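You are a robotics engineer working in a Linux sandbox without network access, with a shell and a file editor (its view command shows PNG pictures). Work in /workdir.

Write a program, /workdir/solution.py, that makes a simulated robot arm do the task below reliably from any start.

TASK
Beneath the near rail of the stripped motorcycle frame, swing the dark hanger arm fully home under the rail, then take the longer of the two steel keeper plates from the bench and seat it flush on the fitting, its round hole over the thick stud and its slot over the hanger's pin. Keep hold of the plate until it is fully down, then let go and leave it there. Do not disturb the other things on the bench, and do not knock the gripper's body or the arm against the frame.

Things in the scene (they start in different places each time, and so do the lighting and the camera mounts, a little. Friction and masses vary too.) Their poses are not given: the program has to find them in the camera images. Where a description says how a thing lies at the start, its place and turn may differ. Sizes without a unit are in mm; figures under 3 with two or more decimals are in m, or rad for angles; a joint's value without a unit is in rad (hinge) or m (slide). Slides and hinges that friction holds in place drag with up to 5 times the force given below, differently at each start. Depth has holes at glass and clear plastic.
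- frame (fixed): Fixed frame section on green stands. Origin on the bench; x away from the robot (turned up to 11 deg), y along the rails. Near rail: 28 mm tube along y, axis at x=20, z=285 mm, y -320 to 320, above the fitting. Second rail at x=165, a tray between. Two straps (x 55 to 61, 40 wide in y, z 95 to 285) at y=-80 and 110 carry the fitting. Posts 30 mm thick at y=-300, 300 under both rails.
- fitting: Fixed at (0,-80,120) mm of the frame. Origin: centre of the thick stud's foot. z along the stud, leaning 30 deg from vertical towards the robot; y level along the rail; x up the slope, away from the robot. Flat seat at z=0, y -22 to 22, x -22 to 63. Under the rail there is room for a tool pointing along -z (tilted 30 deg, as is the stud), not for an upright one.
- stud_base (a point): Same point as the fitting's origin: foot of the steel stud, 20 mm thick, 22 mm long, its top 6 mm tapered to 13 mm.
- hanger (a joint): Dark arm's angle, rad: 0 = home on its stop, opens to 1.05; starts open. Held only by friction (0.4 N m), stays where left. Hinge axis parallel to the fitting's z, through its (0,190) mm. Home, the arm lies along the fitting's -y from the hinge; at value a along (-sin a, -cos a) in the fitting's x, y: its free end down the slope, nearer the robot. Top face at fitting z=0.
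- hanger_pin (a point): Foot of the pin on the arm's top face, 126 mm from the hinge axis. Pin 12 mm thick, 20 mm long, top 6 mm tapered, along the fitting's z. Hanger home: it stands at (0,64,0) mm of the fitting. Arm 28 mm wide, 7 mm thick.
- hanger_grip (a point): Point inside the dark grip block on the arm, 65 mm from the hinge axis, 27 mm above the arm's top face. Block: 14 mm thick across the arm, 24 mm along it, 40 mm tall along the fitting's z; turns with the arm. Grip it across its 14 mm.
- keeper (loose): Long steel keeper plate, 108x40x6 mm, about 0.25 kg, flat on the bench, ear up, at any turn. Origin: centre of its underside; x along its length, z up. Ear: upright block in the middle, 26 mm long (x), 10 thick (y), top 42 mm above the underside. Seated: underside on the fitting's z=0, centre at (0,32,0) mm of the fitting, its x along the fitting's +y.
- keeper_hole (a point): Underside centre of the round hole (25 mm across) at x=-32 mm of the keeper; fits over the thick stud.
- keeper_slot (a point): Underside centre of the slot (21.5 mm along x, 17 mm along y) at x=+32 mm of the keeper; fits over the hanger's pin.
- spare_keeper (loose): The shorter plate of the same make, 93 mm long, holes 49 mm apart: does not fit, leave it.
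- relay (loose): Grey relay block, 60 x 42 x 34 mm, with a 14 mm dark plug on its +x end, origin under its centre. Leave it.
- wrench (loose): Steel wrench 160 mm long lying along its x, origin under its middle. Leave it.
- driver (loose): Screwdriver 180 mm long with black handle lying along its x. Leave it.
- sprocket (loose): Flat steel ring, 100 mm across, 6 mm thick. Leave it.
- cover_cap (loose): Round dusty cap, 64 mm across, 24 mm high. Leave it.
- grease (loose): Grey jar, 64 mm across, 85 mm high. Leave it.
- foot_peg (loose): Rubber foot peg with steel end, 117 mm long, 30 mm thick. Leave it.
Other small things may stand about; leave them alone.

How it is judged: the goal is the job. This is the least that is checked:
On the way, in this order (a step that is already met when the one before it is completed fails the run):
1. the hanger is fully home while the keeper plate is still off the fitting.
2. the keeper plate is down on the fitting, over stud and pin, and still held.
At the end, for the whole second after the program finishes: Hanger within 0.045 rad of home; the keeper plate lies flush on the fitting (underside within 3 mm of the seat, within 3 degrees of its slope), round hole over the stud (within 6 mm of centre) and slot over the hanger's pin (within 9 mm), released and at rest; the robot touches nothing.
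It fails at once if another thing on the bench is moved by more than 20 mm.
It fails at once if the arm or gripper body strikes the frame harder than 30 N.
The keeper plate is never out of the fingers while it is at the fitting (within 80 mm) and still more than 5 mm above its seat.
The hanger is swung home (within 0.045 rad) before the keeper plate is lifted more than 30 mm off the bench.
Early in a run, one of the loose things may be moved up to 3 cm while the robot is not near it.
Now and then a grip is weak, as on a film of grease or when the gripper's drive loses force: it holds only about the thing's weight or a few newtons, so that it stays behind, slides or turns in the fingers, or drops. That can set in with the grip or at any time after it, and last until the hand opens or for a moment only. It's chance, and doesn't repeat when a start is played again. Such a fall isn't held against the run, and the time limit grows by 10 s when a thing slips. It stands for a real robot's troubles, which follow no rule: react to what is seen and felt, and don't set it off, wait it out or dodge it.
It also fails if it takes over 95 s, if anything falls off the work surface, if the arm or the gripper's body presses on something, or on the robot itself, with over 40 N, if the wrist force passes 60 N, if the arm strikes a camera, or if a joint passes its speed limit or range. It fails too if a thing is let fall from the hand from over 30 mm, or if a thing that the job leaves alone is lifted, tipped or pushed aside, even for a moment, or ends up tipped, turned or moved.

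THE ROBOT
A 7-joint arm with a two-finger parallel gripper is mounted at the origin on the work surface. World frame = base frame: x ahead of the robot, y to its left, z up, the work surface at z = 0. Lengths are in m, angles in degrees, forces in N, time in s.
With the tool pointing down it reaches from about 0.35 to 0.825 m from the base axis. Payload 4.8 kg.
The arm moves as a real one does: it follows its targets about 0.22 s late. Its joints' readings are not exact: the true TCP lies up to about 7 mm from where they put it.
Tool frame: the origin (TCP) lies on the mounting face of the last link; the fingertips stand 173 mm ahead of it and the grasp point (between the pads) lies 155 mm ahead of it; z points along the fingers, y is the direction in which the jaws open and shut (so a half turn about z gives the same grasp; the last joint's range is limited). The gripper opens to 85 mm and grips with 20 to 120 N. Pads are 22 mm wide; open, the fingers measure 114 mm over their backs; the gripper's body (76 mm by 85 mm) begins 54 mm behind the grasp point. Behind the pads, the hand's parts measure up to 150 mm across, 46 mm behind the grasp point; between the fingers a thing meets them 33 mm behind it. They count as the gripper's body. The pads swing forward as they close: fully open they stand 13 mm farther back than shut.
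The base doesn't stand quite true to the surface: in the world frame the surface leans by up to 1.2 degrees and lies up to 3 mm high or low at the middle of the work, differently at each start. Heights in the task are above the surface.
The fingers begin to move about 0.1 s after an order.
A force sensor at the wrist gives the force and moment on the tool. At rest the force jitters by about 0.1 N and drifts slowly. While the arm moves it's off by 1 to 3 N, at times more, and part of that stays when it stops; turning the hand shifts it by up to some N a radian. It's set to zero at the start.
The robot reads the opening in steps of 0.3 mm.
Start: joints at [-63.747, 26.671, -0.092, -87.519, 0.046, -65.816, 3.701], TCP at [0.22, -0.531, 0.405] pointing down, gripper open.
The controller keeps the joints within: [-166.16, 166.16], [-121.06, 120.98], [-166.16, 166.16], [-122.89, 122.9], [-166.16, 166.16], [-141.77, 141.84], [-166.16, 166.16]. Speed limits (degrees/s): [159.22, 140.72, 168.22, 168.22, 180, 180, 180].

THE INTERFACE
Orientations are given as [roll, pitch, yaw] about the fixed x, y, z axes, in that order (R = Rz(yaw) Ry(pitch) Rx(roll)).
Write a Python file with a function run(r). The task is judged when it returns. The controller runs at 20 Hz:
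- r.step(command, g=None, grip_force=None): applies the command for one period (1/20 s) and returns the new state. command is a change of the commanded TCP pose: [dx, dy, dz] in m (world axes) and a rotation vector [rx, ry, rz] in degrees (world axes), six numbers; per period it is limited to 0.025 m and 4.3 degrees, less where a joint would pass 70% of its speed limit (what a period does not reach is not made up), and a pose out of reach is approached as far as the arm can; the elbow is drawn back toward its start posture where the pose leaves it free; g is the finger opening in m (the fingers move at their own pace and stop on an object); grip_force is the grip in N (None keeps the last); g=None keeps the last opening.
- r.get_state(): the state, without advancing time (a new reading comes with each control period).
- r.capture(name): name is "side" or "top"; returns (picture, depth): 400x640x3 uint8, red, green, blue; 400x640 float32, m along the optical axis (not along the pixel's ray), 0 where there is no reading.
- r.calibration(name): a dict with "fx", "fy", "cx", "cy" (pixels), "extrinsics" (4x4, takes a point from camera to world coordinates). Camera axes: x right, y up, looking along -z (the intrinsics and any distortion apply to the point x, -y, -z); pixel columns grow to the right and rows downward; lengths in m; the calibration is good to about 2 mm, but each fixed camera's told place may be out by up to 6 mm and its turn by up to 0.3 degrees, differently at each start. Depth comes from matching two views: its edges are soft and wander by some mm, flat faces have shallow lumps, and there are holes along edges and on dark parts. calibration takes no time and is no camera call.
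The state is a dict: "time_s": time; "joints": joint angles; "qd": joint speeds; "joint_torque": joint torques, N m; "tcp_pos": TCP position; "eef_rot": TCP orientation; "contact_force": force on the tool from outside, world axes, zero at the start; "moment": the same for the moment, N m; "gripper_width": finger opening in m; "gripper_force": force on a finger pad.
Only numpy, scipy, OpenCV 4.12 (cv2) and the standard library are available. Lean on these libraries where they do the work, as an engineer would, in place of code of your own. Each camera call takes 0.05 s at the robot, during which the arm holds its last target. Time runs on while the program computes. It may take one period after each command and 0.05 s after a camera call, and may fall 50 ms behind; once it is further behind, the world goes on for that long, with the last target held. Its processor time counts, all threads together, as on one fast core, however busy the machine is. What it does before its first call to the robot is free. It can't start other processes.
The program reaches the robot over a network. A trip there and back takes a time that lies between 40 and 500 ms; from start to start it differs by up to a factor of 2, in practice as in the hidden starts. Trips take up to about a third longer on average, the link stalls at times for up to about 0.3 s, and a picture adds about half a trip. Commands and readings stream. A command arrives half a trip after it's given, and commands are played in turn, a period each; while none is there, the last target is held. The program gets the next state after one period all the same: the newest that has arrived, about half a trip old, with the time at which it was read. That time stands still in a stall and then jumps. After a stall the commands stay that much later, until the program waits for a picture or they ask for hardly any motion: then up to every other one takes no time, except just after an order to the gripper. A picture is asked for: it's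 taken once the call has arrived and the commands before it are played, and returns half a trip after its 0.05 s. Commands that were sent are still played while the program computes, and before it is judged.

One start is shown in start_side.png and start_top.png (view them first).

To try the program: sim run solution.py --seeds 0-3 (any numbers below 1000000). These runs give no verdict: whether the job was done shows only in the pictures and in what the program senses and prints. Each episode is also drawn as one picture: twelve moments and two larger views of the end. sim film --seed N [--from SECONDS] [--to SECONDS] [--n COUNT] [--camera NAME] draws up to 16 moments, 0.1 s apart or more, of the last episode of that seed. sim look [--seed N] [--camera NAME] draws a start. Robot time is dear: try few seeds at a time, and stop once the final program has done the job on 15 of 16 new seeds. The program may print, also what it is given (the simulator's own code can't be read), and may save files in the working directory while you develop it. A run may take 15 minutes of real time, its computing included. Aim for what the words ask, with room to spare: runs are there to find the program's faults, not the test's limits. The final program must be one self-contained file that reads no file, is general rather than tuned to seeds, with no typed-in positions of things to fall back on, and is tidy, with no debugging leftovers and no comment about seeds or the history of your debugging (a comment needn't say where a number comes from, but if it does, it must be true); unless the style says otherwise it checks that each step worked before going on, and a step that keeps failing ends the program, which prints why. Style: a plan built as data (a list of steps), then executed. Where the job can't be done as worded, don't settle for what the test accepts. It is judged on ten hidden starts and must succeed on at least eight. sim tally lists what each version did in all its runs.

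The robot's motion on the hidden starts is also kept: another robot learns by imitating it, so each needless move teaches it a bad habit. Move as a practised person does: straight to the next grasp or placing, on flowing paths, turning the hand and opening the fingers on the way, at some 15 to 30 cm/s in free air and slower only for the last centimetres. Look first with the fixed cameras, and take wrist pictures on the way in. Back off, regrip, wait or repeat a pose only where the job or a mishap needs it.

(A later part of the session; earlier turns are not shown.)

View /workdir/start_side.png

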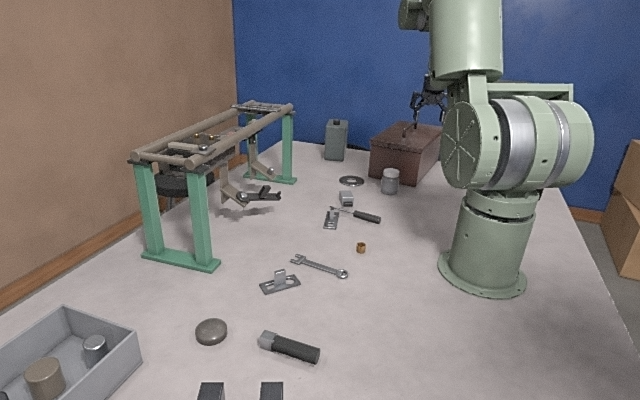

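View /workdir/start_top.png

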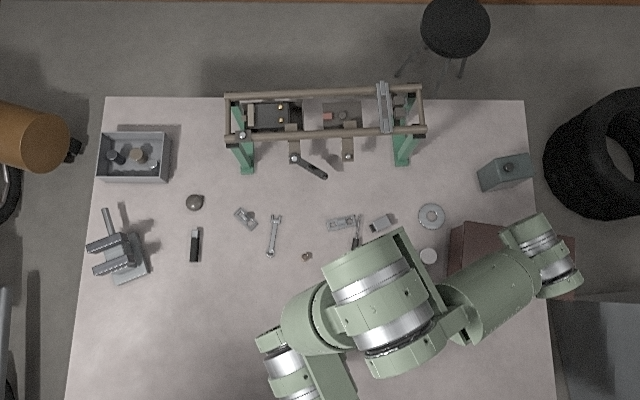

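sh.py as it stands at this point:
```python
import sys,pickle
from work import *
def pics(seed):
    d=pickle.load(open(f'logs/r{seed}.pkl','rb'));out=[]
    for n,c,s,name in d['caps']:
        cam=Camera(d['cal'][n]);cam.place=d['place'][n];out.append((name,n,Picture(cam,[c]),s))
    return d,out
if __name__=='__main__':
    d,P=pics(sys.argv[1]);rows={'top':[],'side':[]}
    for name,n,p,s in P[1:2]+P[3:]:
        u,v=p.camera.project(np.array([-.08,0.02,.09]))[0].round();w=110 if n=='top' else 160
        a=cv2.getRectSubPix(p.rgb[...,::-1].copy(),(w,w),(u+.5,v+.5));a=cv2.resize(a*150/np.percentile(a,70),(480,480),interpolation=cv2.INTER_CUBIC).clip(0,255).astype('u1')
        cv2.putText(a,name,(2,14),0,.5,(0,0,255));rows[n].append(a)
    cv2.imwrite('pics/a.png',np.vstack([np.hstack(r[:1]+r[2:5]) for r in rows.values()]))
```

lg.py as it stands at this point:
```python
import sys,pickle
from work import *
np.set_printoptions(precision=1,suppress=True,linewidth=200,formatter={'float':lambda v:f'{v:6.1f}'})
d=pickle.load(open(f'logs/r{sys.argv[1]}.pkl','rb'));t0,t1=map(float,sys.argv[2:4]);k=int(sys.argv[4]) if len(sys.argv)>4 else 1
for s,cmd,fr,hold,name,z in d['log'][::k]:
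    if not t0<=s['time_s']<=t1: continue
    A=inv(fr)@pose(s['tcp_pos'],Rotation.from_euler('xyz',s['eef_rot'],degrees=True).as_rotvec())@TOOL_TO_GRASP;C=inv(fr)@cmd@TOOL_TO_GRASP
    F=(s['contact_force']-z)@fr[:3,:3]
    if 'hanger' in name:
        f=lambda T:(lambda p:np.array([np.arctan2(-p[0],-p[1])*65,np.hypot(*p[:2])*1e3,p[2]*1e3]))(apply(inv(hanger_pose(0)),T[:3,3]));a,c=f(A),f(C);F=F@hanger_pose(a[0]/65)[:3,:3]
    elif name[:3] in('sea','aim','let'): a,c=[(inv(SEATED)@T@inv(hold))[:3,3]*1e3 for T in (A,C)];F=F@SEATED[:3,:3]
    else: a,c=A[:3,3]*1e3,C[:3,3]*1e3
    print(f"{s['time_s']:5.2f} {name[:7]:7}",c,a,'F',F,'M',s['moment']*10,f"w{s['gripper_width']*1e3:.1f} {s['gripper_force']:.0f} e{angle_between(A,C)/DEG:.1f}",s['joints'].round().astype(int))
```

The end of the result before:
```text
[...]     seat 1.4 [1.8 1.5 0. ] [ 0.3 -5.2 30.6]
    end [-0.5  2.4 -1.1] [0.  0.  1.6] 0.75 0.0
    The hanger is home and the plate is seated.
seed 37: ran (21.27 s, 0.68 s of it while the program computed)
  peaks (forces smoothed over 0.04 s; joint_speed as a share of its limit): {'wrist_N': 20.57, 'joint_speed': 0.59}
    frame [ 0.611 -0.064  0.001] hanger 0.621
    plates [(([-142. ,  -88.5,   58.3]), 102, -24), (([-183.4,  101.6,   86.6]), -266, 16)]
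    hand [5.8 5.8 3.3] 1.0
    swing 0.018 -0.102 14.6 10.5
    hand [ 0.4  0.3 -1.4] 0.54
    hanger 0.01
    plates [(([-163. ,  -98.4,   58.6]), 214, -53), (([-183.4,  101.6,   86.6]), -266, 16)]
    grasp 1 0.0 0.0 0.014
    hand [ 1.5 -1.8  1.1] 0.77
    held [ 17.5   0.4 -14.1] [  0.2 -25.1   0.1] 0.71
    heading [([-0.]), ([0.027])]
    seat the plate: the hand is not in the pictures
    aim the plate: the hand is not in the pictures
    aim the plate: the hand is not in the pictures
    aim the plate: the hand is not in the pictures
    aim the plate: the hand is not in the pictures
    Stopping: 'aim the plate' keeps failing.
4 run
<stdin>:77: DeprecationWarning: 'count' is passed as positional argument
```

```bash
cd /workdir; python3 sh.py 37; python3 lg.py 37 10.5 22 4; python3 lg.py 36 6.5 13 3
```

View /workdir/pics/a.png

```bash
cd /workdir; cp $(ls -t pics/film_*_37.png|head -1) pics/b.png
```

View /workdir/pics/b.png

```text
10.66 reach t [-163.0  -98.4   31.0] [-159.5  -98.9   35.1] F [  -0.7   -1.3   -1.8] M [  -0.5   -0.6   -0.3] w34.0 0 e0.3 [  -8   40  -12 -108   12  -33  -90]
10.86 grip th [-163.0  -98.4   31.0] [-161.7  -97.4   32.5] F [  -1.1   -1.6   -2.0] M [  -0.3   -0.4   -0.4] w34.0 0 e0.4 [  -8   40  -11 -108   12  -33  -90]
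11.06 grip th [-163.0  -98.4   33.4] [-162.7  -98.1   31.8] F [  -0.7   -1.6   -1.9] M [  -0.4   -0.6   -0.3] w29.2 0 e0.2 [  -8   40  -11 -108   11  -33  -89]
11.26 grip th [-163.0  -98.4   33.4] [-163.2  -98.3   32.0] F [  -1.1   -1.4   -4.5] M [  -0.3   -0.5   -0.4] w9.9 12 e0.1 [  -9   39  -11 -108   11  -33  -89]
11.46 carry t [-163.0  -98.4   33.9] [-162.5  -98.6   33.7] F [  -1.2   -2.0   -4.1] M [  -0.5   -0.5   -0.3] w9.9 12 e0.1 [  -9   39  -11 -108   11  -33  -89]
11.66 carry t [-163.0  -98.4   44.0] [-162.0  -98.9   35.1] F [  -0.6   -1.9   -4.8] M [  -0.6   -1.1   -0.4] w9.9 12 e0.2 [  -9   39  -10 -109   10  -33  -89]
11.86 carry t [-162.9  -98.4   72.4] [-164.9  -97.5   43.8] F [  -0.7   -1.3   -5.0] M [  -0.5   -0.6   -0.4] w9.5 23 e0.4 [  -9   38  -10 -109   10  -34  -88]
12.06 carry t [-159.6  -96.7   98.7] [-167.9  -96.9   69.4] F [  -1.5   -1.9   -5.2] M [  -0.5    0.3   -0.3] w9.5 23 e4.4 [  -8   35  -11 -108    9  -37  -87]
12.26 carry t [-150.8  -92.3  109.3] [-159.0  -99.2   98.9] F [  -0.8   -3.1   -4.1] M [  -0.9   -0.3   -0.3] w9.5 23 e12.6 [  -7   32  -13 -108    9  -39  -82]
12.46 carry t [-141.2  -87.5  117.8] [-154.3  -93.2  111.2] F [  -1.9   -1.9   -4.5] M [  -0.5    0.4   -0.2] w9.5 23 e15.3 [  -5   31  -15 -107   12  -39  -73]
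12.66 carry t [-131.7  -82.7  126.4] [-146.1  -87.9  119.0] F [  -4.3   -1.7   -5.6] M [  -0.5    1.2   -0.0] w9.5 23 e16.0 [  -3   31  -17 -107   16  -38  -62]
12.86 carry t [-122.2  -77.9  134.9] [-135.5  -83.3  128.0] F [  -4.3   -0.9   -4.8] M [  -0.4    1.9    0.0] w9.5 23 e16.1 [  -1   30  -19 -107   20  -37  -51]
13.06 carry t [-112.6  -73.1  143.4] [-124.3  -78.8  137.4] F [  -5.2   -1.5   -5.5] M [  -0.4    2.5    0.1] w9.5 23 e16.1 [   0   29  -21 -107   24  -36  -40]
13.26 carry t [-103.1  -68.4  152.0] [-112.6  -74.5  147.0] F [  -4.5   -0.3   -5.6] M [  -0.3    3.2    0.2] w9.5 23 e16.2 [   2   29  -23 -107   28  -34  -29]
13.46 carry t [ -93.5  -63.6  160.5] [-101.0  -70.1  156.7] F [  -5.1    0.8   -5.3] M [  -0.4    3.6    0.2] w9.5 23 e16.2 [   3   28  -25 -108   32  -33  -18]
13.66 carry t [ -84.0  -58.8  169.1] [ -91.9  -64.9  165.0] F [  -5.9    0.4   -6.4] M [  -0.3    4.4    0.1] w9.5 23 e16.2 [   5   28  -26 -108   36  -32   -7]
13.86 carry t [ -74.5  -54.0  177.6] [ -82.3  -59.9  173.6] F [  -6.1    1.9   -6.3] M [  -0.2    5.0    0.0] w9.5 23 e16.2 [   6   27  -27 -108   40  -31    4]
14.06 carry t [ -64.3  -49.6  185.1] [ -72.7  -54.9  182.2] F [  -6.1    3.0   -6.4] M [  -0.2    5.5   -0.0] w9.5 23 e15.1 [   6   26  -28 -109   44  -29   14]
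14.26 carry t [ -49.5  -48.0  184.7] [ -62.7  -50.9  189.6] F [  -4.9    3.4   -5.9] M [   0.0    5.5   -0.1] w9.5 23 e7.6 [   7   26  -28 -109   48  -28   23]
14.46 carry t [ -37.1  -48.0  181.5] [ -54.7  -47.4  190.2] F [  -5.8    4.8   -5.9] M [   0.1    6.6   -0.1] w9.5 23 e2.0 [   6   26  -27 -109   49  -27   27]
14.66 carry t [ -35.2  -48.0  181.0] [ -39.0  -46.2  186.1] F [  -4.2    3.8   -5.8] M [  -0.1    5.4   -0.2] w9.5 23 e0.5 [   6   27  -26 -107   49  -27   30]
15.17 seat th [  15.6   -1.4   24.1] [  14.3   -4.2   24.4] F [   0.3   -0.0    0.6] M [  -0.1    6.0   -0.3] w9.5 23 e0.2 [   4   27  -23 -107   47  -25   32]
15.37 seat th [  13.0   -1.0   23.2] [  11.7   -5.1   25.1] F [  -0.7    0.1    0.2] M [  -0.6    6.0   -0.6] w9.9 9 e3.8 [   4   27  -23 -108   46  -25   33]
15.57 seat th [   5.5   -0.1   22.1] [   8.0   -7.7   27.8] F [  -0.2   -0.3    0.1] M [   0.5    5.7   -0.5] w9.9 9 e11.4 [  12   28  -28 -108   43  -20   41]
15.77 seat th [   0.5    0.0   21.1] [   5.3   -0.8   23.8] F [   0.3   -0.2   -0.7] M [   3.0    5.5   -0.3] w9.9 9 e10.4 [  29   36  -41 -109   40  -15   56]
15.97 seat th [  -0.3   -0.3   19.8] [   1.9   11.8   14.2] F [   1.0    0.0    2.4] M [   5.4    4.9    0.0] w9.9 10 e3.4 [  41   47  -49 -109   39  -12   66]
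16.17 seat th [  -0.4   -1.7   19.8] [  -0.0    8.2   15.1] F [   0.4   -0.5   -1.0] M [   5.2    5.2   -0.1] w9.9 9 e1.3 [  43   49  -51 -109   37  -11   70]
16.37 seat th [  -0.4   -2.5   19.8] [  -2.0    0.2   20.5] F [   0.4   -0.2   -0.6] M [   5.2    5.5   -0.2] w9.9 9 e0.7 [  44   49  -51 -109   35  -11   72]
16.57 seat th [  -0.1   -2.5   17.0] [  -3.5   -3.7   22.3] F [  -0.2   -0.1   -0.6] M [   4.7    5.4   -0.5] w9.9 9 e0.5 [  44   49  -51 -109   34  -11   74]
16.77 seat th [   0.2   -2.0   14.2] [   0.8   -5.8   18.5] F [   0.3    0.1   -0.3] M [   5.3    5.8   -0.2] w9.9 9 e0.6 [  44   49  -50 -109   33  -10   75]
16.97 seat th [   0.1   -1.3   10.1] [   3.9   -7.7   14.7] F [   0.5   -0.2   -0.8] M [   5.3    5.5    0.0] w9.9 9 e0.8 [  43   49  -50 -109   31  -10   76]
17.17 seat th [  -0.4   -0.5    5.3] [   0.9   -3.0   10.3] F [   0.3    0.4   -0.8] M [   5.2    5.8   -0.4] w9.9 9 e0.5 [  43   49  -49 -109   30   -9   77]
17.37 seat th [  -0.4   -0.1    1.2] [  -0.2   -0.9    5.4] F [   2.9   -0.0   -0.1] M [  10.0    5.9    2.5] w9.9 10 e0.4 [  42   49  -48 -109   29   -8   78]
17.57 seat th [  -0.4   -0.0   -0.6] [  -0.6   -0.3    1.7] F [   3.3    0.1   -0.5] M [   9.9    5.8    2.5] w9.9 10 e0.4 [  42   49  -47 -109   28   -8   79]
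17.77 seat th [  -0.3    0.0   -2.0] [  -0.7   -0.1   -0.3] F [   2.9   -0.2   -0.6] M [   9.7    6.0    2.3] w9.9 10 e0.4 [  42   49  -47 -109   27   -7   80]
17.97 seat th [  -0.3    0.0   -3.4] [  -0.6   -0.2   -1.7] F [   2.2   -0.3   -0.6] M [   8.6    5.9    1.7] w9.9 10 e0.4 [  41   49  -47 -109   26   -7   81]
18.17 seat th [  -0.2    0.0   -4.8] [  -0.6   -0.1   -3.1] F [   1.7   -0.3    0.4] M [   7.4    5.6    1.1] w9.9 10 e0.4 [  41   49  -46 -109   26   -7   82]
18.37 seat th [  -0.1    0.1   -6.2] [  -1.0    0.2   -4.5] F [  -0.4   -0.2    3.5] M [   2.9    5.5   -1.5] w9.9 10 e0.4 [  41   49  -46 -110   25   -6   83]
18.57 seat th [  -0.1    0.1   -3.1] [  -1.2    1.0   -5.1] F [   0.5   -0.2    0.7] M [   5.2    5.4   -0.2] w9.9 10 e0.4 [  41   49  -46 -110   24   -6   84]
 6.59 swing t [  -2.0   68.0   31.0] [  14.2   68.7   31.3] F [ -11.4   10.0    5.1] M [  21.9   18.6    5.4] w16.7 5 e16.0 [  29   32  -30 -122   -2   -5  -64]
 6.74 swing t [  -4.4   68.0   31.0] [   6.7   69.1   31.2] F [ -10.4   10.3    3.1] M [  21.2   19.5    5.0] w16.7 5 e11.3 [  30   32  -31 -122   -3   -3  -70]
 6.89 swing t [  -5.3   68.0   31.0] [   1.4   69.5   31.2] F [ -10.4    9.5    1.0] M [  19.9   19.8    4.3] w16.7 5 e6.8 [  30   33  -31 -122   -3   -2  -75]
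 7.04 swing t [  -5.7   68.0   31.0] [  -0.5   69.6   31.1] F [ -28.0   19.1    8.5] M [  34.4   49.6    2.8] w16.7 13 e3.6 [  30   33  -31 -122   -3   -2  -78]
 7.19 swing t [  -1.0   68.0   31.0] [  -0.5   69.4   31.0] F [ -35.8   24.1   15.4] M [  41.9   63.8    2.3] w16.7 16 e2.5 [  30   33  -32 -122   -2   -1  -81]
 7.33 swing t [  -1.0   68.0   31.0] [  -0.2   69.4   31.0] F [ -22.1   17.6    6.9] M [  31.6   39.4    4.4] w16.7 10 e3.0 [  30   33  -32 -122   -1   -1  -82]
 8.11 reach t [ -14.1   41.0  146.3] [ -13.9   41.0  147.2] F [  -0.1   -0.1    0.0] M [   1.7    3.2   -0.1] w34.0 0 e0.1 [  31   33  -32 -121    3   -2  -83]
 8.26 reach t [ -15.4   41.6  148.5] [ -14.0   41.0  147.2] F [  -0.0    0.1    0.1] M [   1.7    3.3   -0.1] w34.0 0 e0.1 [  31   33  -32 -121    3   -2  -83]
 8.41 reach t [ -22.5   44.5  160.5] [ -15.4   41.1  147.3] F [   0.8   -0.7    0.1] M [   1.7    3.0   -0.1] w34.0 0 e0.1 [  31   33  -32 -121    3   -3  -83]
 8.56 reach t [ -36.6   49.5  177.3] [ -21.2   41.6  151.9] F [   0.5   -0.0   -0.6] M [   1.8    3.3   -0.2] w34.0 0 e0.4 [  32   33  -33 -121    4   -4  -83]
 8.71 reach t [ -64.1   55.6  181.4] [ -28.8   46.3  168.5] F [   0.3   -0.1   -0.2] M [   1.7    3.1   -0.2] w34.0 0 e1.3 [  36   31  -36 -121    5   -6  -84]
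 8.86 reach t [-102.8   62.5  173.6] [ -43.5   54.2  183.6] F [   1.0    0.5    0.5] M [   1.6    2.4    0.1] w34.0 0 e3.7 [  41   30  -41 -121    9   -8  -88]
 9.00 reach t [-140.3   72.3  160.6] [ -74.2   60.5  183.5] F [   0.3    0.1   -0.2] M [   1.6    2.9   -0.2] w34.0 0 e6.0 [  48   31  -47 -122   21  -11  -98]
 9.16 reach t [-164.0   88.6  138.8] [-113.8   68.2  172.2] F [  -1.7    0.3   -0.2] M [   1.6    3.1   -0.4] w34.0 0 e9.2 [  56   36  -55 -122   37  -16 -112]
 9.31 reach t [-155.1  105.4  116.4] [-143.7   80.0  153.6] F [  -1.6   -0.7   -0.3] M [   1.8    2.7   -0.4] w34.0 0 e10.4 [  61   42  -59 -122   46  -21 -120]
 9.46 reach t [-124.0  115.1  100.2] [-155.3   93.8  131.4] F [  -3.0   -1.4    0.6] M [   1.5    3.0   -0.7] w34.0 0 e8.0 [  63   48  -59 -120   47  -26 -121]
 9.61 reach t [-104.6  115.2   81.9] [-134.2  111.1  114.4] F [  -0.4    0.4   -0.7] M [   2.6    1.5   -0.1] w34.0 0 e5.1 [  61   53  -58 -115   47  -30 -121]
 9.73 reach t [ -98.8  109.1   62.1] [-114.0  116.2   99.7] F [  -0.4   -0.1    0.2] M [   2.6    1.0    0.1] w34.0 0 e2.7 [  58   56  -56 -111   45  -31 -121]
 9.91 reach t [ -95.7  104.0   47.1] [-102.7  114.3   76.8] F [  -1.7   -0.6   -1.4] M [   2.6    1.2   -0.2] w34.0 0 e0.8 [  55   58  -53 -109   44  -31 -121]
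10.06 reach t [ -93.4  100.2   36.1] [ -97.5  109.6   63.9] F [  -0.5   -0.3   -0.4] M [   2.3    1.2   -0.2] w34.0 0 e0.5 [  53   58  -50 -109   43  -29 -121]
10.21 reach t [ -92.4   98.6   31.4] [ -92.6  105.8   50.8] F [  -1.1   -0.5   -0.6] M [   2.4    1.2   -0.2] w34.0 0 e0.6 [  51   58  -48 -109   42  -27 -121]
10.36 reach t [ -92.3   98.5   31.0] [ -89.2  102.0   39.7] F [  -1.3   -0.1   -0.5] M [   2.3    1.3   -0.2] w34.0 0 e0.4 [  49   58  -46 -109   42  -25 -120]
10.51 reach t [ -92.3   98.5   31.0] [ -86.9  100.0   34.3] F [  -1.0   -0.1   -0.5] M [   2.4    1.0   -0.1] w34.0 0 e0.3 [  48   58  -45 -109   41  -24 -120]
10.66 reach t [ -92.3   98.5   31.0] [ -89.6   97.5   31.2] F [  -0.9   -0.2   -0.7] M [   2.4    1.2   -0.3] w34.0 0 e0.1 [  48   58  -44 -110   40  -24 -119]
10.81 grip th [ -92.3   98.5   31.7] [ -90.5   97.3   31.1] F [  -1.1   -0.1   -0.5] M [   2.4    1.2   -0.2] w34.0 0 e0.1 [  47   58  -44 -110   39  -23 -118]
10.96 grip th [ -92.3   98.5   31.7] [ -89.7   98.2   32.5] F [  -1.3   -0.3   -0.6] M [   2.4    1.1   -0.2] w33.3 0 e0.2 [  47   57  -43 -110   38  -23 -117]
11.11 grip th [ -92.3   98.5   31.7] [ -89.7   98.3   33.1] F [  -3.4    2.1   10.4] M [  -0.2    4.2   -1.5] w11.9 12 e0.3 [  47   57  -43 -110   37  -23 -116]
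11.26 carry t [ -92.3   98.5   31.7] [ -89.7   97.9   33.3] F [  -4.6    4.0   14.2] M [   1.4    5.4   -1.6] w11.6 19 e0.2 [  47   57  -43 -110   36  -22 -116]
11.41 carry t [ -92.6   98.9   33.1] [ -89.7   97.9   33.3] F [  -4.7    4.0   14.8] M [   0.8    5.4   -1.6] w11.6 20 e0.2 [  47   56  -42 -111   35  -22 -115]
11.55 carry t [ -94.4  101.8   41.6] [ -89.9   97.9   33.4] F [  -4.0    1.7   11.7] M [  -1.2    5.5   -2.2] w11.2 19 e0.2 [  47   56  -42 -111   34  -22 -114]
11.71 carry t [ -98.3  108.2   60.3] [ -90.3   97.3   35.4] F [  -0.5   -0.8   -3.1] M [   3.3    2.1   -0.3] w9.9 12 e0.3 [  47   56  -42 -111   34  -22 -114]
11.86 carry t [-103.4  114.3   82.2] [ -93.1  101.5   42.7] F [  -1.2    0.6   -3.6] M [   4.1    2.6   -0.2] w9.5 23 e1.1 [  48   55  -42 -111   33  -23 -112]
11.95 carry t [-108.5  112.0   95.2] [ -95.0  104.7   54.1] F [  -1.9   -0.2   -3.6] M [   3.7    2.1   -0.3] w9.5 23 e7.9 [  49   54  -43 -111   32  -24 -111]
12.16 carry t [-113.7  103.4  101.3] [ -99.3  113.3   83.0] F [  -1.6    0.6   -2.8] M [   4.2    2.2   -0.1] w9.5 23 e16.1 [  52   51  -46 -111   31  -27 -108]
12.31 carry t [-118.8   94.2  106.6] [-103.2  111.9   95.6] F [  -1.6   -1.1   -2.9] M [   2.9    2.3   -0.3] w9.5 23 e22.7 [  53   50  -48 -112   32  -28 -105]
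12.45 carry t [-123.8   85.0  112.0] [-109.4  108.9  100.9] F [  -0.5    0.7   -2.9] M [   3.6    2.4   -0.2] w9.5 23 e26.3 [  52   48  -48 -113   34  -28 -102]
12.61 carry t [-126.9   75.7  117.4] [-117.0  100.3  106.2] F [  -1.0   -1.0   -3.0] M [   2.9    2.6   -0.2] w9.5 23 e26.6 [  50   46  -49 -114   38  -28  -99]
12.76 carry t [-127.0   66.5  122.8] [-121.6   91.2  112.0] F [  -0.5   -0.2   -2.9] M [   2.4    3.0   -0.2] w9.5 23 e26.8 [  48   44  -50 -115   42  -28  -95]
12.91 carry t [-126.1   57.3  128.2] [-123.1   81.0  118.2] F [   0.6    0.0   -2.1] M [   1.5    2.4   -0.3] w9.5 23 e26.8 [  45   41  -50 -116   47  -28  -92]
```

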